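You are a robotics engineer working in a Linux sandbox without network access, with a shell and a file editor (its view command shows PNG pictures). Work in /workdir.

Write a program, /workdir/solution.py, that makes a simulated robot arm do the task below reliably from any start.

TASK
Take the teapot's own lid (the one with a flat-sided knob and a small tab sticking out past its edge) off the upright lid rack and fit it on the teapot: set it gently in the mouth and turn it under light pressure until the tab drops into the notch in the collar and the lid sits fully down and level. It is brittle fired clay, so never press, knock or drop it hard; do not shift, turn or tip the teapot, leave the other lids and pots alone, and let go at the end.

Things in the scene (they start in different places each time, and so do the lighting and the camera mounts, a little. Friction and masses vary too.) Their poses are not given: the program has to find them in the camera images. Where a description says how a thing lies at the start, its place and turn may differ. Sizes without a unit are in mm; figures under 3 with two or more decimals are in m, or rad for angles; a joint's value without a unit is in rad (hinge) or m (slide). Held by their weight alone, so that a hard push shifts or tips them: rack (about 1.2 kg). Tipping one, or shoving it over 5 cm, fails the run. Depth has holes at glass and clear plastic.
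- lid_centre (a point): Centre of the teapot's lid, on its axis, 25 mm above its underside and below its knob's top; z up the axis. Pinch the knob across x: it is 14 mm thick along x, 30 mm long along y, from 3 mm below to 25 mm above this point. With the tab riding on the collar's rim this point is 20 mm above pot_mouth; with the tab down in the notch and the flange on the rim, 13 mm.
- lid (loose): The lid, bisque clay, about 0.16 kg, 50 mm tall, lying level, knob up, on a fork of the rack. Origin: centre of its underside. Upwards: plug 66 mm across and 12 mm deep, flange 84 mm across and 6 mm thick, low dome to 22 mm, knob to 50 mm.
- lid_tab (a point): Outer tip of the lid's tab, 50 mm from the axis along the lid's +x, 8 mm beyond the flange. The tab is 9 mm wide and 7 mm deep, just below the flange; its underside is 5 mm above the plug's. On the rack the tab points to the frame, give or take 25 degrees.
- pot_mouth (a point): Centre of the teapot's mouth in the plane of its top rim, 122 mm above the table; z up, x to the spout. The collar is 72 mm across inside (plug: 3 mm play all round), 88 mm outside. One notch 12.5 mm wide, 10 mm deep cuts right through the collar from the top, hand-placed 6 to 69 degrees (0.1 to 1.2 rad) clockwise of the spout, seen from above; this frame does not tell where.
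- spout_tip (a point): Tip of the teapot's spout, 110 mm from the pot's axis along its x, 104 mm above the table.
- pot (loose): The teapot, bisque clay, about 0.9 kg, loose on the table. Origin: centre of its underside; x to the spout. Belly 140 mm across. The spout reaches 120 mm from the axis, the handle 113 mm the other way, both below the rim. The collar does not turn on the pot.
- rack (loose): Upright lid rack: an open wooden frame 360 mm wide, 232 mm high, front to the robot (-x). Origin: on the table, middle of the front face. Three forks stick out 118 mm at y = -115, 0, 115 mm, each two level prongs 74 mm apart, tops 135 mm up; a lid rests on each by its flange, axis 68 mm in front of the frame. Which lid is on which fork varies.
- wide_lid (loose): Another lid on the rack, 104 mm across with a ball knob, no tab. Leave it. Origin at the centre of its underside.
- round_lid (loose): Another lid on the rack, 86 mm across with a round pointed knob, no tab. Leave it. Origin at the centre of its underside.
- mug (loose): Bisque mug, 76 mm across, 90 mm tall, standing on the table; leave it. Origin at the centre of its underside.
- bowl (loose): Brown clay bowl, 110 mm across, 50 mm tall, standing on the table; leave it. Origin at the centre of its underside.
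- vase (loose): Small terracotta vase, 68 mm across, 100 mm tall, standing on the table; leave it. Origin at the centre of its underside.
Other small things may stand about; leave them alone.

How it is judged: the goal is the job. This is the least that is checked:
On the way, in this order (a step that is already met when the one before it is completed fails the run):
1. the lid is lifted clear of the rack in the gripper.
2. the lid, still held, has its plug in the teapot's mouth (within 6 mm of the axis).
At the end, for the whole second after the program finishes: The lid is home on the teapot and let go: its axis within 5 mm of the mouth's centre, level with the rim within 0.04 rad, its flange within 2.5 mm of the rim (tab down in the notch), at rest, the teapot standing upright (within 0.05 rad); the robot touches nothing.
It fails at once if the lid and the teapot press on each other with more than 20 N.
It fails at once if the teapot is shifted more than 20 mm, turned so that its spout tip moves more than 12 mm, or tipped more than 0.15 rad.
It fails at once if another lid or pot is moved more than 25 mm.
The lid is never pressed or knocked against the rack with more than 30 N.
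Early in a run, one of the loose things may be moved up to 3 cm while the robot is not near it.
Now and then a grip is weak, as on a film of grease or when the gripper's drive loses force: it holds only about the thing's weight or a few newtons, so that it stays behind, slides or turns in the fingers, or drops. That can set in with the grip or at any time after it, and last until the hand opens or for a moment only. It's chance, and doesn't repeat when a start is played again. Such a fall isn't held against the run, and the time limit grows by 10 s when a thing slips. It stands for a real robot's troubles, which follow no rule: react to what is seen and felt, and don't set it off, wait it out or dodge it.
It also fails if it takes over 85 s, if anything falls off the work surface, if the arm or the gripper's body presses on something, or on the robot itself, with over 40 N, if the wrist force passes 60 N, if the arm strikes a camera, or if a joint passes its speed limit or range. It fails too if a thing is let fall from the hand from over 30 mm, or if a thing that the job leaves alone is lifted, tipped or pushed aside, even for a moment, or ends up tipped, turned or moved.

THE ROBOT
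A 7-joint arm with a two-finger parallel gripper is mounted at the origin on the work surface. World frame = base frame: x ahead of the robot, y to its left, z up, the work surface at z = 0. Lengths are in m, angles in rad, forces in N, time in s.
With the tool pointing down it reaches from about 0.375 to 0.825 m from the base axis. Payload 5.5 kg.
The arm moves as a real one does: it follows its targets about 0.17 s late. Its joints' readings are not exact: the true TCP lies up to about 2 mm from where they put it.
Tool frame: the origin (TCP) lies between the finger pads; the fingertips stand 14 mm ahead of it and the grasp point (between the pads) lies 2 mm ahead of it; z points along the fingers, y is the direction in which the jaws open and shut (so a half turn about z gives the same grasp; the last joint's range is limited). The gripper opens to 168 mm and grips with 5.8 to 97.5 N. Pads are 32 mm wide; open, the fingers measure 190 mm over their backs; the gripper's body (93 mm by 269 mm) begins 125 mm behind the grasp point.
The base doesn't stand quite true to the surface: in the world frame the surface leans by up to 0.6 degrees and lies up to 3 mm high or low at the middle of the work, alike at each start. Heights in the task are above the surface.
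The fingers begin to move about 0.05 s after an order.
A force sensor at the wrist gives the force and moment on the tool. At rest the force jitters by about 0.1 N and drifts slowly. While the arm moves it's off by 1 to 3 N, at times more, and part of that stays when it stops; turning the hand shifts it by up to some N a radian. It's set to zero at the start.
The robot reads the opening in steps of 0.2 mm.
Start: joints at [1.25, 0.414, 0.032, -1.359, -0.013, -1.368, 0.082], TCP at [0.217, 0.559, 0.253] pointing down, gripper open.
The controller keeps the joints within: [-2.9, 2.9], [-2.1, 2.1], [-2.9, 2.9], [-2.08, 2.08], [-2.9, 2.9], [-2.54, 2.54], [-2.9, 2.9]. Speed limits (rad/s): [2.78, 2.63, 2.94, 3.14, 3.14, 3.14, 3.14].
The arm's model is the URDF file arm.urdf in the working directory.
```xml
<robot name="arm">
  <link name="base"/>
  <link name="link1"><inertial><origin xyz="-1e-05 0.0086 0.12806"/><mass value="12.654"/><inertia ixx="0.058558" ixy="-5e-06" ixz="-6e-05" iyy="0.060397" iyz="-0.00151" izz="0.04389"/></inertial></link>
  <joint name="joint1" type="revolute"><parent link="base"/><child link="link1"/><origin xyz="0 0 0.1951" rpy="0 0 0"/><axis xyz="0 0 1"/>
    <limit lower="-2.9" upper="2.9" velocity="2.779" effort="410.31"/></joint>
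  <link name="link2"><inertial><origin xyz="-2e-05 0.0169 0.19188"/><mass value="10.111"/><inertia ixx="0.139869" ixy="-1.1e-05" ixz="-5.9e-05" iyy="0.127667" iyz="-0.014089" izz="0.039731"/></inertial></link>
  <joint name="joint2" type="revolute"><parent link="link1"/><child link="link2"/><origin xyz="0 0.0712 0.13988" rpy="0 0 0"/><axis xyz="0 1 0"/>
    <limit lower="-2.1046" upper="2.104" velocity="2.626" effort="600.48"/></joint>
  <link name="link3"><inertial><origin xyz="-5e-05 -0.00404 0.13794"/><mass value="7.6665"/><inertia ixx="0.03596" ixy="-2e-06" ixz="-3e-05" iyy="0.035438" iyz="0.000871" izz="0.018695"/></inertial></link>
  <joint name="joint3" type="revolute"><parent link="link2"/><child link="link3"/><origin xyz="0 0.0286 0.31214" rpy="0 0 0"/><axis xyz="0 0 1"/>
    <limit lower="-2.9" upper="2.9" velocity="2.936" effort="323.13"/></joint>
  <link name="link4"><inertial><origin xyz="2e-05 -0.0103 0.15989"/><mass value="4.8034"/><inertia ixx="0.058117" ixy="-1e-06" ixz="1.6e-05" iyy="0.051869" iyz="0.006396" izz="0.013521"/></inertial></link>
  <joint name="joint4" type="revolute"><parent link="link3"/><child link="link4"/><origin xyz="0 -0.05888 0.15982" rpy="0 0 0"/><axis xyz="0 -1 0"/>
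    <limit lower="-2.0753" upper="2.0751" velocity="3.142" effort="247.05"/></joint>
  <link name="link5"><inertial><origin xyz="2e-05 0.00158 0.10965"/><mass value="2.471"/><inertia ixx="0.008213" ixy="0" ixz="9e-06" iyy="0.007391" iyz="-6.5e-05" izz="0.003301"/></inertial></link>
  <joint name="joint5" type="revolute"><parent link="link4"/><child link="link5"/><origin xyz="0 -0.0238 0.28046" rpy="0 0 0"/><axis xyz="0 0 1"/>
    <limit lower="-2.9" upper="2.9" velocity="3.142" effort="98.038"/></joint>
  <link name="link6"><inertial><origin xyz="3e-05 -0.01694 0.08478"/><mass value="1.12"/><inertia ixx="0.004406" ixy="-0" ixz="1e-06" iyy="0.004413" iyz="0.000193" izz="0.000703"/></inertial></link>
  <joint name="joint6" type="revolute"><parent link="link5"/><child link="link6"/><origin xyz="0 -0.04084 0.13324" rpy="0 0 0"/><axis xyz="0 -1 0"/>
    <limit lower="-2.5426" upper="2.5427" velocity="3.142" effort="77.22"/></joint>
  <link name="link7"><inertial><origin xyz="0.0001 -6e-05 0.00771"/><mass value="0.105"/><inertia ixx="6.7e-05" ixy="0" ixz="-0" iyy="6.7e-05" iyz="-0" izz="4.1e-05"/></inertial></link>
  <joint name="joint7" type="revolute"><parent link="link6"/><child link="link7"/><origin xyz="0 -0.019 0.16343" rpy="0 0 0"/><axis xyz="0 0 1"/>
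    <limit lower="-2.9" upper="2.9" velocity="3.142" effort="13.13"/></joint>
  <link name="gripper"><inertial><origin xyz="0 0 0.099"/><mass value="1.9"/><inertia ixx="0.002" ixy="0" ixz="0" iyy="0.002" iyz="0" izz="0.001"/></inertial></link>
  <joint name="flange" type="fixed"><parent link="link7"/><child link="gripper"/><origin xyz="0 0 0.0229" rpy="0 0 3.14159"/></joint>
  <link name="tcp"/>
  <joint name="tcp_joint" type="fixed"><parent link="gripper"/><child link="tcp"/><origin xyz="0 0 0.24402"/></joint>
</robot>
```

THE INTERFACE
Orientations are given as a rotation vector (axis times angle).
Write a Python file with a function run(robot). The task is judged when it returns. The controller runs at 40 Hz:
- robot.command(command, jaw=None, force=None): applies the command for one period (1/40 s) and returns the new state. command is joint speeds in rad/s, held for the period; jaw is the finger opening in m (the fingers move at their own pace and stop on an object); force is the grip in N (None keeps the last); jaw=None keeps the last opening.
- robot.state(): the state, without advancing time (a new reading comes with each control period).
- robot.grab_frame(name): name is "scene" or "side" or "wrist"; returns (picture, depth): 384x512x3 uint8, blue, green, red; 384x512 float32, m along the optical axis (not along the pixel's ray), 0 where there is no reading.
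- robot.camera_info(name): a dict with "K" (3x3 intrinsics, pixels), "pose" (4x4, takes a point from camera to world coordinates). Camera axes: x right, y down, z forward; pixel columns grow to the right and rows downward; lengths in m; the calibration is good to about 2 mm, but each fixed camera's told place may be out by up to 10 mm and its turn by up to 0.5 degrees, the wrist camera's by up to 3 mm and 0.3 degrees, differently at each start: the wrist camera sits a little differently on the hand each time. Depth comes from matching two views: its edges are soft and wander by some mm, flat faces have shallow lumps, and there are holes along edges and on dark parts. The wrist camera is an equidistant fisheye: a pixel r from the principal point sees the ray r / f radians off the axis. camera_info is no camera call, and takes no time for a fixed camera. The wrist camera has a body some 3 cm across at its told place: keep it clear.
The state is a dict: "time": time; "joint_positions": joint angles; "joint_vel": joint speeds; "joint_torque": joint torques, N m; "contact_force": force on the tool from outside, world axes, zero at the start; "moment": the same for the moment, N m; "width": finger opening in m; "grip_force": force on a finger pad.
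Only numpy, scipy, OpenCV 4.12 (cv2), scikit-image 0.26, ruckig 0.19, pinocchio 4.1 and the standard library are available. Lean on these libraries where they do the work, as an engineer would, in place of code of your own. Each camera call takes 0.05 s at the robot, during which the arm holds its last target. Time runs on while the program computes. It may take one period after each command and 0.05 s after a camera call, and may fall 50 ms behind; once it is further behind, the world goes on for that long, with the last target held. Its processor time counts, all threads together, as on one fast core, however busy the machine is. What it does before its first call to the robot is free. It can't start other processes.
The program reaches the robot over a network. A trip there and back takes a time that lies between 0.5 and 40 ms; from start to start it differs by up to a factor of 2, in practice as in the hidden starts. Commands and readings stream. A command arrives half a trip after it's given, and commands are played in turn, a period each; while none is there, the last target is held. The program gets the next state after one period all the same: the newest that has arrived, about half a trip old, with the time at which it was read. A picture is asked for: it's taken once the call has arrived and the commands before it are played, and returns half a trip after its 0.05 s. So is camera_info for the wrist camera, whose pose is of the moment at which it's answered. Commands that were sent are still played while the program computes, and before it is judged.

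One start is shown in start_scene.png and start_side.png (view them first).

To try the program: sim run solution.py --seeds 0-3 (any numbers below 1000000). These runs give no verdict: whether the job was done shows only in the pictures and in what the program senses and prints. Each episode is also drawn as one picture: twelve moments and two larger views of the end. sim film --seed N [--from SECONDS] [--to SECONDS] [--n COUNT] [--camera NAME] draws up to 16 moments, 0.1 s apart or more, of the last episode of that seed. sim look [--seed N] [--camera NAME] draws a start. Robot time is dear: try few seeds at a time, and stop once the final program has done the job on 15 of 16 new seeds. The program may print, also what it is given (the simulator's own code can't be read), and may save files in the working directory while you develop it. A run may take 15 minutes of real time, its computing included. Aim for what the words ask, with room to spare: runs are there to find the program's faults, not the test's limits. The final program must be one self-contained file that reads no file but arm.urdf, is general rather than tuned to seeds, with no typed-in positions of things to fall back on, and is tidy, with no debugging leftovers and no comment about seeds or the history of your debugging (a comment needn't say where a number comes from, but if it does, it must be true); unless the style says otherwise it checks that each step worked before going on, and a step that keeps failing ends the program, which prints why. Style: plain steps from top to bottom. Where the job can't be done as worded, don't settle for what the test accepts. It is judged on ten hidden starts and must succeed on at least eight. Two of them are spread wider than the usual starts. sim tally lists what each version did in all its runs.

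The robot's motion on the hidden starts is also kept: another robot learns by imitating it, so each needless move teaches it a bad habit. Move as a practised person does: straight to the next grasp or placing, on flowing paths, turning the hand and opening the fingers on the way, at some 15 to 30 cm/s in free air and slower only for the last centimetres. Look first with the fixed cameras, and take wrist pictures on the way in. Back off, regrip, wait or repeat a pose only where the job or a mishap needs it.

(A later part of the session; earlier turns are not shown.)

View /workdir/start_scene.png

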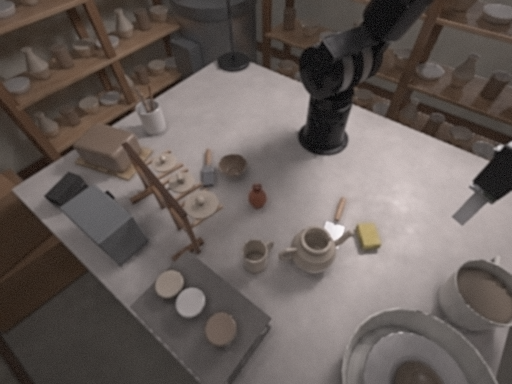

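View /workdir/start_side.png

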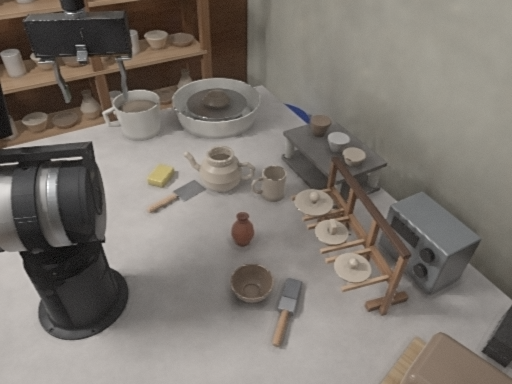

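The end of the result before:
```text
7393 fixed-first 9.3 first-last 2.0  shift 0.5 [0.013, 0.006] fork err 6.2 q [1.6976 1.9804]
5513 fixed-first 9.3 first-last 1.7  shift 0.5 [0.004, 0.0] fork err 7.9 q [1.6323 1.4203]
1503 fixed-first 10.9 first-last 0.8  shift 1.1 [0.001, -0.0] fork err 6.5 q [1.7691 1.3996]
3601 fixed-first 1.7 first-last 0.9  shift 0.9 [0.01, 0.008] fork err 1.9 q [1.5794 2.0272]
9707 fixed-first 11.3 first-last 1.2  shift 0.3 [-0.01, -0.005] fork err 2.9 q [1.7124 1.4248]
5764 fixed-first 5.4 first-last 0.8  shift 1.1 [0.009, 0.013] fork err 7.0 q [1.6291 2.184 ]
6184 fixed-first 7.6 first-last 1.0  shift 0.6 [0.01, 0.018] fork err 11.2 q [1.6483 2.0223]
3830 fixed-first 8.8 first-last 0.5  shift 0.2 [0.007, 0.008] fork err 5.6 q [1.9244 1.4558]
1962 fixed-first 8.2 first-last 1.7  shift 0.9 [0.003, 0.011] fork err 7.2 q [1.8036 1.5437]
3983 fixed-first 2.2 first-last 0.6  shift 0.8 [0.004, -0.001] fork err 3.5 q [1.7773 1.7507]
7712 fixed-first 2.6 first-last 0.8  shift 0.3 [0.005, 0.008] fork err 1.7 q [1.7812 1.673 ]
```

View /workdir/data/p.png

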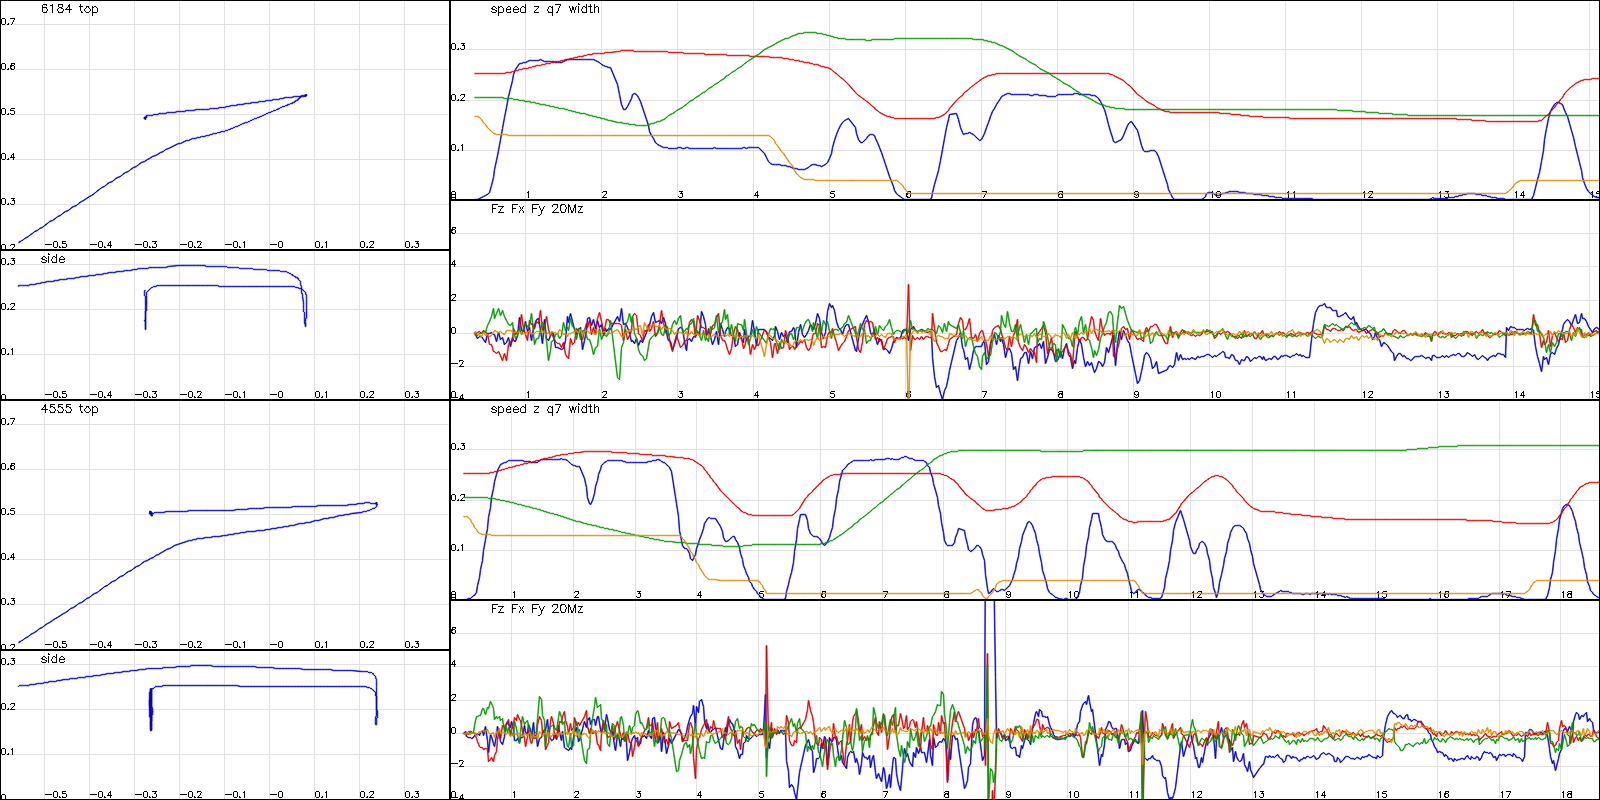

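```bash
cd /workdir; sed -n '1,135p;/^# -* steps/,$p' solution.py; awk 'length>120' solution.py; wc -l solution.py
```

```text
"""Take the teapot's lid off the rack and fit it on the teapot.

The fixed cameras find the rack and the teapot. The wrist camera finds the notch while passing
over the teapot, then the lid. On the way down it sees the held lid and the teapot in one picture,
so that its mounting error cancels. The last millimetres and the turn are done by feel.

A hand pose is [x, y, z, yaw, roll, pitch]: yaw is the heading of the tool's x axis, roll and pitch
are leans from straight down about the tool's own axes. Units are m, rad, N and s.
"""
from collections import deque
from dataclasses import dataclass, replace

import cv2
import numpy as np
import pinocchio as pin
from ruckig import InputParameter, OutputParameter, Result, Ruckig, Synchronization
from scipy.optimize import least_squares

# Robot
DT = 0.025
LAG = 0.17
EXPOSURE = 0.05
STIFFNESS = 9000.0              # N/m, of the arm against an upward push
BODY = (0.047, 0.135, 0.123)    # the gripper body's half sizes, and how far behind the TCP it begins
WRIST_RANGE = 2.75              # usable turn of the hand either side of facing outwards
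UP = np.array([0.0, 0.0, 1.0])

# Lid (heights above its underside)
PLUG_DEPTH = 0.012
TAB_DEPTH = 0.007
FLANGE_RADIUS = 0.042
FLANGE_TOP = 0.018
DOME = ([0.016, 0.038], [0.022, FLANGE_TOP])    # radii, heights
KNOB_TOP = 0.050
KNOB_THICKNESS = 0.014
PINCH_HEIGHT = 0.041
EDGE_SHRINK = 0.0017            # how far inside the flange's true edge the depth picture puts it

# Teapot
RIM_HEIGHT = 0.122
RIM_RADIUS = 0.040
SHOULDER = ([0.025, 0.030, 0.035, 0.040, 0.045, 0.050, 0.055, 0.060, 0.065],        # below the rim
            [0.0485, 0.0528, 0.0574, 0.0602, 0.0620, 0.0637, 0.0654, 0.0668, 0.0678])  # radii
NOTCH_FROM_SPOUT = (-1.2, -0.1)

# Rack
RACK_WIDTH = 0.360
RACK_HEIGHT = 0.232
FORK_SPACING = 0.115
FORK_REACH = 0.068

# Method
LOOK_HEIGHT = 0.30              # TCP heights: for looking about,
OVER_FRAME = 0.265              # with the fingers clear of the rack's frame,
OVER_LIDS = 0.25                # with the held lid clear of the other lids and pots,
LID_OVER_FRAME = 0.30           # and with the held lid clear of the frame
JAW_LOOK = 0.13
JAW_PICK = 0.04
GRIP = 12.0
POISE = 0.010                   # gap between plug and rim from which the lid is lowered by feel
PRESSURE = 2.5
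CREEP = 0.0025
TURN_RATE = 0.17
LEAD = 0.2                      # the tab is set down this far short of the notch
RUN_ON = 0.04                   # turn from the tab leaving the rim to the middle of the notch
TRIES = 4


class Failure(Exception):
    """The job cannot go on."""


class Mishap(Exception):
    """A step went wrong, but the lid can be looked for and taken afresh."""


@dataclass
class Lid:
    origin: np.ndarray          # centre of the underside
    normal: np.ndarray
    tab: float                  # heading of the tab


@dataclass
class Pot:
    mouth: np.ndarray
    axis: float                 # heading of the line through spout and handle
    notch: float                # heading of the notch


@dataclass
class Rack:
    centre: np.ndarray          # middle of the front face, x and y
    yaw: float

    def fork(self, k):
        return self.centre - FORK_REACH * heading(self.yaw) + k * FORK_SPACING * heading(self.yaw + np.pi / 2)

    def clearance(self, start, end):
        """Least distance between a straight path and the frame, seen from above."""
        path = np.linspace(start[:2], end[:2], 50) - self.centre
        along = np.abs(path @ heading(self.yaw + np.pi / 2)) - RACK_WIDTH / 2
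        return np.hypot(path @ heading(self.yaw), np.maximum(along, 0)).min()


@dataclass
class Hold:
    """How the lid sits in the hand."""
    offset: np.ndarray          # lid's origin in the tool frame
    pitch: float                # lean of the hand that levels the lid
    tab: float                  # tab's heading less the hand's yaw: a quarter turn either way

    def hand_pose(self, origin, yaw):
        """The hand pose that holds the lid level with its origin at the given place."""
        return np.r_[origin - hand_rotation(yaw, 0, self.pitch) @ self.offset, yaw, 0, self.pitch]

    def lid_origin(self, tool):
        return tool[:3, :3] @ self.offset + tool[:3, 3]


# ---------------------------------------------------------------- geometry

def wrap(angle, period=2 * np.pi):
    return (angle + period / 2) % period - period / 2


def heading(angle):
    return np.stack([np.cos(angle), np.sin(angle)], axis=-1)


def bearing(vector):
    return np.arctan2(vector[..., 1], vector[..., 0])


def distance(points, centre):
# ---------------------------------------------------------------- steps

def choose_grasp(arm, lid, pot):
    """Of the two ways to pinch the knob, the one with the least turning that the wrist can finish.

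    Returns the hand's yaw and the tab's heading relative to it."""
    def cost(side):
        pick, place = wrist_turn(lid.origin, lid.tab, side), wrist_turn(pot.mouth, pot.notch, side)
        now = arm.pose[3] - bearing(arm.pose[:2])
        strain = max(abs(pick) + 0.1 - WRIST_RANGE, 0) + max(abs(place) + 0.2 - WRIST_RANGE, 0)
        return abs(pick - now) + abs(place - pick) + 100 * strain

    side = min((-np.pi / 2, np.pi / 2), key=cost)
    return np.clip(bearing(lid.origin) + wrist_turn(lid.origin, lid.tab, side), *yaw_limits(lid.origin)), side


def camera_over(camera, place, yaw):
    """The hand pose at looking height that has a place in full view, clear of the fingers."""
    offset = hand_rotation(yaw) @ (camera.mount[:3, 3] + [0.01, 0, 0])
    return np.r_[place[:2] - offset[:2], LOOK_HEIGHT, yaw, 0, 0]


def rise_clear(arm):
    """Get the fingers above the rack's frame before travelling."""
    if arm.pose[2] < OVER_FRAME - 0.01:
        arm.go(np.r_[arm.pose[:2], LOOK_HEIGHT, arm.pose[3], 0, 0], blend=0.05)


def pass_over_pot(arm, camera, mouth, onwards):
    """Fly over the teapot towards the next place and measure its mouth and notch in passing."""
    arm.jaw = JAW_LOOK
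    over = camera_over(camera, mouth, arm.pose[3])
    arm.go(over, blend=0.06)
    arm.aim(np.r_[onwards, over[2:]])
    arm.run(lambda: distance(arm.position, onwards) < distance(over, onwards) + 0.02)
    for _ in range(TRIES):
        view = camera.look()
        pot = measure_pot(view, mouth)
        if pot is not None:
            return pot
        seen = fit_pot(view, mouth)
        mouth = mouth if seen is None else seen
        arm.aim(camera_over(camera, mouth, over[3]) - [0, 0, 0.03, 0, 0, 0])
        arm.run()
    raise Failure("the notch in the teapot's collar is not to be seen")


def approach_rack(arm, camera, rack, forks, pot):
    """Fly to the likeliest fork and make out the teapot's lid on the way in."""
    yaw, _ = choose_grasp(arm, Lid(forks[0], UP, rack.yaw), pot)
    arm.aim(np.r_[forks[0], OVER_FRAME + 0.015, yaw, 0, 0])
    for short in (0.065, 0.02):
        arm.run(lambda: distance(arm.position, forks[0]) < short)
        lid = find_lid(camera.look(), rack.fork(0), 0.18, rack.yaw)
        if lid is not None:
            return lid
    return search_for_lid(arm, camera, forks[1:] + forks[:1], rack.yaw)[1]


def search_for_lid(arm, camera, places, expected_tab):
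    """Look at one place after another until the lid is seen. Returns the view and the lid."""
    rise_clear(arm)
    arm.jaw = JAW_LOOK
    for place in places:
        turn = np.clip(arm.pose[3] - bearing(place), -2.4, 2.4)
        arm.aim(camera_over(camera, place, bearing(place) + turn))
        arm.run()
        view = camera.look()
        lid = find_lid(view, place, 0.3, expected_tab)
        if lid is not None:
            return view, lid
    raise Failure("the lid is not to be seen lying knob up")


def pinch_pose(lid, yaw, above=0.0):
    lean = lid.normal @ hand_rotation(yaw) if lid.normal[2] < np.cos(0.05) else np.zeros(3)
    return np.r_[lid.origin + (PINCH_HEIGHT + above) * lid.normal, yaw, lean[1], -lean[0]]


def room_to_pinch(clutter, lid, yaw):
    """The least extra turn of the hand that keeps it clear of other things at a lid that has fallen."""
    above = clutter[clutter[:, 2] > lid.origin[2] + KNOB_TOP + 0.025]
    if np.sum(distance(above, lid.origin) < FLANGE_RADIUS - 0.005) < 25:
        for turn in (0.0, 0.25, -0.25):
            pose = pinch_pose(lid, yaw + turn)
            x, y, z = ((above - pose[:3]) @ hand_rotation(*pose[3:])).T
            if np.sum((np.abs(x) < BODY[0] + 0.005) & (np.abs(y) < BODY[1] + 0.005) & (z < -BODY[2])) < 15:
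                return turn
    raise Failure("the lid lies where the hand has no room to take it")


def pinch_knob(arm, camera, lid, pot, clutter):
    """Come down over the knob, correcting the aim on the way, and close on it. Returns the hold."""
    yaw, side = choose_grasp(arm, lid, pot)
    askew = room_to_pinch(clutter, lid, yaw) if lid.origin[2] < 0.09 else 0.0
    arm.jaw = JAW_PICK
    if distance(arm.pose, lid.origin) > 0.03 or abs(arm.pose[3] - yaw) > 0.4:
        rise_clear(arm)
        above = pinch_pose(lid, yaw + askew, 0.06)
        above[2] = max(above[2], OVER_FRAME - 0.01)
        arm.go(above, blend=0.025)
    arm.aim(pinch_pose(lid, yaw + askew), speed=0.17)
    arm.run(lambda: arm.position[2] < lid.origin[2] + PINCH_HEIGHT + 0.07)
    lid = find_lid(camera.look(), lid.origin, 0.05, lid.tab) or lid
    yaw += wrap(lid.tab - side - yaw, np.pi) + askew
    target = pinch_pose(lid, np.clip(yaw, *yaw_limits(lid.origin)))
    free = arm.force

    def guard():
        if np.linalg.norm(arm.force - free) > 7.0:
            arm.brake()
            raise Mishap("the fingers met something on the way to the knob")

    arm.aim(target, speed=0.12)
    if not arm.run(lambda: np.linalg.norm(arm.position - target[:3]) < 0.0035, guard):
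        raise Failure("the lid is out of reach")
    arm.jaw = 0.0
    arm.aim(target + [0, 0, 0.0012, 0, 0, 0])       # stop sinking before the pads bite: the rack tips easily
    widths = deque(maxlen=4)
    for _ in range(40):
        arm.step()
        widths.append(arm.state["width"])
        if widths[0] < JAW_PICK - 0.01 and np.ptp(widths) < 0.0003:
            break
    if not -0.002 < widths[-1] - KNOB_THICKNESS < 0.005:
        raise Mishap("the fingers did not close on the knob's flats")
    return Hold(np.array([0, 0, PINCH_HEIGHT]), 0.0, np.sign(wrap(lid.tab - yaw)) * np.pi / 2)


def check_grip(arm):
    if arm.state["width"] < KNOB_THICKNESS - 0.002:
        arm.brake()
        raise Mishap("the lid slipped out of the fingers")


def carrying_height(rack, start, end):
    """Above the rack's frame only if the way passes close to it."""
    clearance = rack.clearance(start, end)
    fork = min((rack.fork(k) for k in (-1, 0, 1)), key=lambda fork: distance(start, fork))
    if distance(start, fork) < 0.05:        # the lid shows where the rack stands now, unless it was itself moved
        clearance = min(clearance + 0.008, Rack(rack.centre + start[:2] - fork, rack.yaw).clearance(start, end))
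    return OVER_LIDS if clearance > 0.06 else LID_OVER_FRAME


def lift(arm, camera, hold, height):
    """Raise the lid to carrying height; put it back if it does not come along with the hand."""
    def watch():
        check_grip(arm)

    def slide(view):
        seen = measure_hold(view, hold)
        return seen, 0.0 if seen is None else seen.offset[2] - hold.offset[2]

    start = arm.pose
    top = np.r_[start[:2], height, start[3], 0, 0]
    arm.aim(top, speed=0.2)
    arm.run(lambda: arm.position[2] > start[2] + 0.016, watch)
    view = camera.look()
    seen, slid = slide(view)
    if seen is not None and slid < 0.006:
        arm.go(top, blend=0.04, speed=0.25, watch=watch)
        return seen
    arm.brake()
    if view.tool[2, 3] - start[2] - slid > 0.006:       # it is off its support: take it back down first
        arm.run(watch=watch)
        slid = max(slid, slide(camera.look())[1])
        free = arm.force[2]
        arm.aim(start + [0, 0, slid + 0.004, 0, 0, 0], speed=0.08)
        arm.run(lambda: arm.force[2] > free + 3.0, watch)
        arm.brake()
    raise Mishap("the lid slid in the fingers as it was lifted")


def bring_over_mouth(arm, camera, hold, pot, height):
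    """Carry the lid to just above the mouth, with the tab a little short of the notch.

    Returns the hold and the teapot as last seen, and the way to turn (+1 or -1)."""
    planned = bearing(pot.mouth) + wrist_turn(pot.mouth, pot.notch, hold.tab)

    def notch_yaw():
        return planned + wrap(pot.notch - hold.tab - planned)

    def poised():
        return hold.hand_pose(pot.mouth + POISE * UP, np.clip(notch_yaw() - way * LEAD, *yaw_limits(pot.mouth)))

    def gap():
        return hold.lid_origin(arm.tool)[2] - pot.mouth[2]

    def watch():
        check_grip(arm)

    way = np.sign(notch_yaw() - arm.pose[3])
    if abs(notch_yaw() - way * LEAD - bearing(pot.mouth)) > WRIST_RANGE:
        way = -way
    above = poised()
    above[2] = height
    arm.go(above, blend=0.035, watch=watch)
    for look_at, speed in ((0.065, 0.15), (POISE + 0.008, 0.1), (0.0, 0.1), (0.0, 0.1)):
        arm.aim(poised(), speed)
        arm.run(lambda: gap() < look_at, watch)
        view = camera.look()
        expected = poised()
        hold = replace(measure_hold(view, hold) or hold, tab=hold.tab)
        mouth = fit_pot(view, pot.mouth, below=hold.lid_origin(view.tool)[2] - 0.004)
        if mouth is None:
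            continue
        axis = fit_pot_axis(view, mouth, pot.axis)
        turned = 0.0 if axis is None or abs(axis - pot.axis) < 0.05 else axis - pot.axis
        pot = Pot(mouth, pot.axis + turned, pot.notch + turned)
        if look_at < 0.03 and distance(poised(), expected) < 0.004:
            arm.aim(poised(), speed=0.1)
            arm.run(lambda: distance(arm.pose, poised()) < 0.0005 and abs(arm.pose[3] - poised()[3]) < 0.005, watch)
            return hold, pot, way
    raise Failure("the teapot's mouth cannot be made out under the lid")


class Feel:
    """Lowers and turns the held lid about the teapot's axis, by the force at the wrist."""

    def __init__(self, arm, hold, pot):
        self.arm, self.hold, self.pot = arm, hold, pot
        self.yaw = arm.pose[3]
        self.z = arm.pose[2] + (hand_rotation(*arm.pose[3:]) @ hold.offset)[2]
        self.free = self._reading()

    def _reading(self):
        return np.array([self.arm.force[2], self.arm.state["moment"][2]])

    def _move(self, rise=0.0, turn=0.0):
        self.z += rise
        self.yaw += turn
        self.arm.follow(self.hold.hand_pose(np.r_[self.pot.mouth[:2], self.z], self.yaw))
        check_grip(self.arm)

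    @property
    def load(self):
        """Upward force and moment about the vertical, over what is felt in free air."""
        return self._reading() - self.free

    @property
    def height(self):
        return height_over_seat(self.hold.lid_origin(self.arm.tool), self.pot)

    def _bear(self):
        """Stop sinking, and lean on whatever is under the lid with light pressure."""
        self._move(rise=self.hold.lid_origin(self.arm.tool)[2] - PRESSURE / STIFFNESS - self.z)

    def lower(self, expected, floor, creep_until=np.inf):
        """Sink until the lid bears on something or is down at the floor height. Returns its height.

        It creeps near the height at which a touch is expected, and while above `creep_until`."""
        recent = deque(maxlen=10)
        while self.height > floor:
            gap = self.height - expected
            careful = self.height > creep_until
            speed = CREEP if careful else np.clip((gap - 0.0012) / 0.4, CREEP, 0.012)
            twist = self.load[1]
            give = 4.0 * (twist - np.clip(twist, -0.02, 0.02))      # yield if the tab rubs the notch's side
            self._move(rise=-speed * DT, turn=np.clip(give, -0.08, 0.08) * DT)
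            if self.load[0] > (0.8 if careful or gap < 0.0035 else 2.5):
                break
            recent.append(self._reading())
            if gap > 0.0025 and len(recent) == recent.maxlen:
                self.free = np.median(list(recent)[:-3], axis=0)
        self._bear()
        return self.height

    def turn(self, way, end, allowance):
        """Turn under light pressure. Returns why it stopped: "unloaded", "stiff" or "end"."""
        start, loads = self.yaw, deque(maxlen=2)
        while way * (end - self.yaw) > 0:
            self._move(turn=way * TURN_RATE * DT)
            loads.append(self.load)
            push, twist = np.mean(loads, axis=0)
            if push < 0.5:
                self._move(turn=self.arm.yaw + way * RUN_ON - self.yaw)
                return "unloaded"
            if -way * twist > allowance + 0.01 * push and abs(self.yaw - start) > 0.03:
                self._move(turn=self.arm.yaw - way * 0.01 - self.yaw)
                return "stiff"
            if push > 2 * PRESSURE:
                self.z = max(self.z, self.hold.lid_origin(self.arm.tool)[2])
        return "end"


def turn_into_notch(feel, camera, way):
    """With the tab riding on the rim, turn until it is down: past the notch's place if need be, then back."""
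    notch = feel.yaw + wrap(feel.pot.notch - feel.hold.tab - feel.yaw)
    allowance = 0.03            # N m over the rim's friction; about twice this would turn the teapot
    for way in (way, -way):
        end = np.clip(notch + way * 0.45, *yaw_limits(feel.pot.mouth))
        for _ in range(8):
            riding = feel.height
            stop = feel.turn(way, end, allowance)
            if stop == "end":
                break
            if stop == "unloaded":
                seat = riding - TAB_DEPTH
                if feel.lower(seat - 0.001, floor=seat + 0.0007, creep_until=riding - 0.0005) < riding - 0.003:
                    return
            else:
                allowance += 0.01
            seen = measure_hold(camera.look(), feel.hold)
            if seen is not None and abs(seen.offset[2] - feel.hold.offset[2]) > 0.002:
                raise Mishap("the lid slid in the fingers as it was turned")
    raise Mishap("the tab did not drop into the notch")


def set_in_mouth(arm, camera, hold, pot, height):
    """Bring the lid over the teapot and lower its plug into the mouth. Returns the feel and the way to turn."""
    for _ in range(TRIES):
        hold, pot, way = bring_over_mouth(arm, camera, hold, pot, height)
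        feel = Feel(arm, hold, pot)
        if feel.lower(TAB_DEPTH + 0.0003, floor=0.0005) < TAB_DEPTH + 0.0025:
            return feel, way
        print("the lid touched too early: lifting it to look again")
        height = arm.pose[2] + 0.015
        arm.aim(np.r_[arm.pose[:2], height, arm.pose[3:]], speed=0.1)
        arm.run(watch=lambda: check_grip(arm))
    raise Failure("the plug does not go into the mouth")


def let_go(arm):
    arm.jaw = JAW_PICK
    for _ in range(20):
        arm.step()
        if arm.state["width"] > 0.026:
            return
    raise Failure("the fingers do not open")


def withdraw(arm, camera, height):
    """Rise straight up to a height from which the lid can be seen, and look."""
    arm.aim(np.r_[arm.target[:2], max(height, arm.target[2]), arm.target[3], 0, 0], speed=0.2)
    arm.run()
    return camera.look()


def is_home(view, lid, pot):
    mouth = fit_pot(view, pot.mouth, below=pot.mouth[2] - 0.02)
    pot = pot if mouth is None else replace(pot, mouth=np.r_[mouth[:2], (mouth[2] + pot.mouth[2]) / 2])
    height, tilt, off = height_over_seat(lid.origin, pot), np.arccos(lid.normal[2]), distance(lid.origin, pot.mouth)
    if off < FLANGE_RADIUS:
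        print(f"the lid is {1000 * height:.1f} mm above its seat, {1000 * off:.1f} mm off centre, tilted {tilt:.3f} rad")
    return abs(height) < 0.0025 and tilt < 0.04 and off < 0.005


def do_job(robot):
    arm = Arm(robot)
    camera = WristCamera(robot, arm)
    clouds = [fixed_cloud(robot, name) for name in ("scene", "side")]
    clutter = np.vstack(clouds)
    clutter = clutter[distance(clutter, arm.position) > 0.12]
    rack, mouth = find_rack(clutter), find_pot(clutter)
    forks = rank_forks(clouds, rack)

    pot = pass_over_pot(arm, camera, mouth, forks[0])
    lid = approach_rack(arm, camera, rack, forks, pot)
    feel = None
    for _ in range(TRIES):
        hold = None
        try:
            hold = pinch_knob(arm, camera, lid, pot, clutter)
            height = carrying_height(rack, arm.pose, pot.mouth)
            hold = lift(arm, camera, hold, height)
            feel, way = set_in_mouth(arm, camera, hold, pot, height)
            pot = feel.pot
            if feel.height > TAB_DEPTH - 0.0025:
                turn_into_notch(feel, camera, way)
        except Mishap as mishap:
            print(mishap)
        let_go(arm)

        # See where the lid has ended up; unless it was set in and is home, the next try starts from there.
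        here = arm.position
        tab = lid.tab if hold is None else arm.yaw + hold.tab
        view = withdraw(arm, camera, max(lid.origin[2], pot.mouth[2] - PLUG_DEPTH) + PINCH_HEIGHT + 0.08)
        found = find_lid(view, here, 0.15, tab)
        if found is None:
            view, found = search_for_lid(arm, camera, [here, lid.origin, pot.mouth], tab)
        lid = found
        if feel is not None and is_home(view, lid, pot):
            return
        print("taking the lid afresh")
    raise Failure(f"the lid is still not home after {TRIES} tries")


def run(robot):
    try:
        do_job(robot)
        print("done: the lid is home")
    except Failure as failure:
        print(f"stopped: {failure}")
        print(f"the lid is {1000 * height:.1f} mm above its seat, {1000 * off:.1f} mm off centre, tilted {tilt:.3f} rad")
998 solution.py
```

```bash
cd /workdir; grep -n "^def \|^class \|    def " solution.py | awk -F'[ (]+' '{print $1,$2,$3}' | tr '\n' ';'; echo; sed -n '135,330p' solution.py
```

```text
69:class Failure Exception):;73:class Mishap Exception):;78:class Lid: ;85:class Pot: ;92:class Rack: ;96: def fork;99: def clearance;107:class Hold: ;113: def hand_pose;117: def lid_origin;123:def wrap angle,;127:def heading angle):;131:def bearing vector):;135:def distance points,;140:def hand_rotation yaw,;145:def axes_about normal):;150:def wrist_turn place,;155:def yaw_limits place):;159:def ring_mean grid,;167:def height_map points,;179:class Arm: ;183: def __init__;199: def forward;204: def pose;209: def target;213: def tool;218: def position;222: def yaw;226: def force;229: def _send;242: def aim;248: def step;255: def run;265: def go;267: def near;273: def follow;280: def brake;292:def fixed_cloud robot,;311:def find_rack points):;335:def rank_forks clouds,;351:def find_pot points):;355: def share;369:class WristCamera: ;372: def __init__;383: def look;393:class View: ;396: def __init__;406: def near;411: def towards;424:def fit_pot view,;432: def shoulder_error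;436: def misfit;454:def fit_pot_axis view,;471:def measure_pot view,;493:def fit_lid view,;534:def tab_is_opposite view,;536: def evidence;546:def find_lid view,;585:def measure_hold view,;602:def height_over_seat origin,;608:def choose_grasp arm,;612: def cost;622:def camera_over camera,;628:def rise_clear arm):;634:def pass_over_pot arm,;653:def approach_rack arm,;665:def search_for_lid arm,;680:def pinch_pose lid,;685:def room_to_pinch clutter,;697:def pinch_knob arm,;714: def guard;735:def check_grip arm):;741:def carrying_height rack,;750:def lift arm,;752: def watch;755: def slide;779:def bring_over_mouth arm,;785: def notch_yaw;788: def poised;791: def gap;794: def watch;822:class Feel: ;825: def __init__;831: def _reading;834: def _move;841: def load;846: def height;849: def _bear;853: def lower;873: def turn;891:def turn_into_notch feel,;914:def set_in_mouth arm,;928:def let_go arm):;937:def withdraw arm,;944:def is_home view,;953:def do_job robot):;993:def run robot):;
def distance(points, centre):
    """Distance seen from above."""
    return np.hypot(points[..., 0] - centre[0], points[..., 1] - centre[1])


def hand_rotation(yaw, roll=0.0, pitch=0.0):
    c, s = np.cos(yaw), np.sin(yaw)
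    return np.array([[c, s, 0], [s, -c, 0], [0, 0, -1]]) @ pin.exp3(np.array([roll, pitch, 0.0]))


def axes_about(normal):
    """Columns x, y, z of the frame that is nearest the world's and has its z along the normal."""
    return pin.Quaternion.FromTwoVectors(UP, normal).matrix()


def wrist_turn(place, tab, side):
    """Turn of the hand from facing outwards that points the tab as asked (side: see Hold.tab)."""
    return wrap(tab - side - bearing(place))


def yaw_limits(place):
    return bearing(place) - WRIST_RANGE, bearing(place) + WRIST_RANGE


def ring_mean(grid, inner, outer, cell):
    """Mean over a ring about each cell."""
    n = int(outer / cell)
    radius = np.hypot(*np.mgrid[-n:n + 1, -n:n + 1]) * cell
    ring = ((radius >= inner) & (radius <= outer)).astype(np.float32)
    return cv2.filter2D(grid, -1, ring / ring.sum(), borderType=cv2.BORDER_CONSTANT)


def height_map(points, corner, size, cell):
    """Highest point in each cell of a square seen from above; 0 where there is none."""
    n = int(size / cell)
    i, j = np.floor((points[:, :2] - corner) / cell).astype(int).T
    inside = (i >= 0) & (i < n) & (j >= 0) & (j < n)
    grid = np.zeros(n * n, np.float32)
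    np.maximum.at(grid, (i * n + j)[inside], points[inside, 2].astype(np.float32))
    return grid.reshape(n, n)


# ---------------------------------------------------------------- arm

class Arm:
    """Moves the hand along smooth Cartesian paths, one control period at a time."""
    MOVING = [0, 1, 3, 4, 5, 6]     # joint 3 stays put, which keeps the elbow up

    def __init__(self, robot):
        self.model = pin.buildModelFromUrdf("arm.urdf")
        self.data = self.model.createData()
        self.tcp = self.model.getFrameId("tcp")
        self.robot = robot
        self.state = robot.state()
        self.q = np.array(self.state["joint_positions"])
        self.jaw = None
        self.planner, self.plan, self.output = Ruckig(6, DT), InputParameter(6), OutputParameter(6)
        self.plan.synchronization = Synchronization.Phase
        self.plan.max_acceleration = [0.7, 0.7, 0.7, 4.0, 2.0, 2.0]
        self.plan.max_jerk = [5.0, 5.0, 5.0, 25.0, 15.0, 15.0]
        tool = self.tool
        self.plan.current_position = [*tool[:3, 3], bearing(tool[:2, 0]), 0.0, 0.0]
        self.aim(self.pose)

    def forward(self, q):
        pin.framesForwardKinematics(self.model, self.data, q)
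        return self.data.oMf[self.tcp].homogeneous.copy()

    @property
    def pose(self):
        """The hand pose last commanded."""
        return np.array(self.plan.current_position)

    @property
    def target(self):
        return np.array(self.plan.target_position)

    @property
    def tool(self):
        """The tool frame as measured."""
        return self.forward(np.asarray(self.state["joint_positions"]))

    @property
    def position(self):
        return self.tool[:3, 3]

    @property
    def yaw(self):
        return self.pose[3] + wrap(bearing(self.tool[:2, 0]) - self.pose[3])

    @property
    def force(self):
        return np.asarray(self.state["contact_force"])

    def _send(self, pose):
        q, rotation = self.q.copy(), hand_rotation(*pose[3:])
        for _ in range(2):
            tool = self.forward(q)
            error = np.r_[pose[:3] - tool[:3, 3], pin.log3(rotation @ tool[:3, :3].T)]
            jacobian = pin.computeFrameJacobian(self.model, self.data, q, self.tcp, pin.LOCAL_WORLD_ALIGNED)
            q[self.MOVING] += np.linalg.solve(jacobian[:, self.MOVING], error)
        q = np.clip(q, self.model.lowerPositionLimit + 0.02, self.model.upperPositionLimit - 0.02)
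        speeds = (q - self.q) / DT
        speeds /= max(1.0, np.max(np.abs(speeds) / (0.8 * self.model.velocityLimit)))
        self.q = self.q + speeds * DT
        self.state = self.robot.command(speeds, self.jaw, GRIP)

    def aim(self, target, speed=0.28):
        """Head for a new pose, keeping the present motion smooth."""
        way = np.abs(np.asarray(target)[:3] - self.pose[:3]) + 1e-9
        self.plan.target_position = list(target)
        self.plan.max_velocity = [speed * way.max() / np.linalg.norm(way)] * 3 + [1.8, 0.6, 0.6]

    def step(self):
        """One period along the path; True once its end has been commanded."""
        result = self.planner.update(self.plan, self.output)
        self.output.pass_to_input(self.plan)
        self._send(self.pose)
        return result == Result.Finished

    def run(self, until=lambda: False, watch=lambda: None):
        """Go on until the condition holds (True), or else until the hand has come to rest (False)."""
        rest = 0.0
        while not until():
            if rest > LAG + 0.1:
                return False
            rest = rest + DT if self.step() else 0.0
            watch()
        return True

    def go(self, target, blend, speed=0.28, watch=lambda: None):
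        """Head for a pose and return a little short of it, so that the next move rounds the corner."""
        def near():
            left = np.asarray(target) - self.pose
            return np.linalg.norm(left[:3]) < blend and abs(left[3]) < 0.01 + 10 * blend
        self.aim(target, speed)
        self.run(near, watch)

    def follow(self, pose):
        """Command a pose directly, for small motions under force control."""
        self.plan.current_position = list(pose)
        self.plan.current_velocity = self.plan.current_acceleration = [0.0] * 6
        self.plan.target_position = list(pose)
        self._send(self.pose)

    def brake(self):
        """Come to a stop: smoothly sideways and upwards, at once downwards."""
        pose, velocity = self.pose, np.array(self.plan.current_velocity)
        if velocity[2] < 0:
            pose[2], velocity[2] = max(pose[2], self.position[2] + 0.003), 0.0
            self.plan.current_position, self.plan.current_velocity = list(pose), list(velocity)
            self.plan.current_acceleration = [0.0] * 6
        self.aim(pose + 0.27 * velocity)


# ---------------------------------------------------------------- fixed cameras

def fixed_cloud(robot, name):
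    """Points standing well above the work area, with z as the height above the table."""
    _, depth = robot.grab_frame(name)
    info = robot.camera_info(name)
    K, pose = np.asarray(info["K"]), np.asarray(info["pose"])
    v, u = np.nonzero(depth > 0)
    z = depth[v, u]
    points = np.c_[(u - K[0, 2]) / K[0, 0] * z, (v - K[1, 2]) / K[1, 1] * z, z] @ pose[:3, :3].T + pose[:3, 3]
    reach = distance(points, (0, 0))
    points = points[(points[:, 0] > 0) & (reach > 0.25) & (reach < 1.0) & (np.abs(points[:, 2] - 0.12) < 0.16)]
    sample = points[::20]
    design, plane = np.c_[sample[:, :2], np.ones(len(sample))], np.zeros(3)
    for tolerance in (0.025, 0.012, 0.006, 0.004):
        table = np.abs(sample[:, 2] - design @ plane) < tolerance
        plane = np.linalg.lstsq(design[table], sample[table, 2], rcond=None)[0]
    points[:, 2] -= points[:, :2] @ plane[:2] + plane[2]
    return points[points[:, 2] > 0.05]


def find_rack(points):
    """The rack, by its top bar: a thin straight line of the right length and height."""
    high = points[np.abs(points[:, 2] - (RACK_HEIGHT - 0.004)) < 0.016]
    cell, best = 0.008, (0.0, None, None)
    length = int(RACK_WIDTH / cell)
    for yaw in np.radians(np.arange(-84, 85, 2)):
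        axes = np.array([heading(yaw), heading(yaw + np.pi / 2)])
        filled = np.sign(height_map(np.c_[high[:, :2] @ axes.T, high[:, 2]], -1.0, 2.0, cell))
        score = 1.5 * cv2.blur(filled, (length, 3)) - cv2.blur(filled, (length, 9))
        if score.max() > best[0]:
            index = np.array(np.unravel_index(score.argmax(), score.shape))
            best = score.max(), yaw, ((index + 0.5) * cell - 1.0) @ axes
    score, yaw, centre = best
    if score < 0.3:
        raise Failure("the rack is not to be seen")
    bar = high[:, :2] - centre
    bar = bar[(np.abs(bar @ heading(yaw)) < 0.016) & (np.linalg.norm(bar, axis=1) < 0.22)] + centre
    middle = bar.mean(axis=0)
    along = np.linalg.svd(bar - middle, full_matrices=False)[2][0]
    yaw = wrap(bearing(along) + np.pi / 2, np.pi)
```

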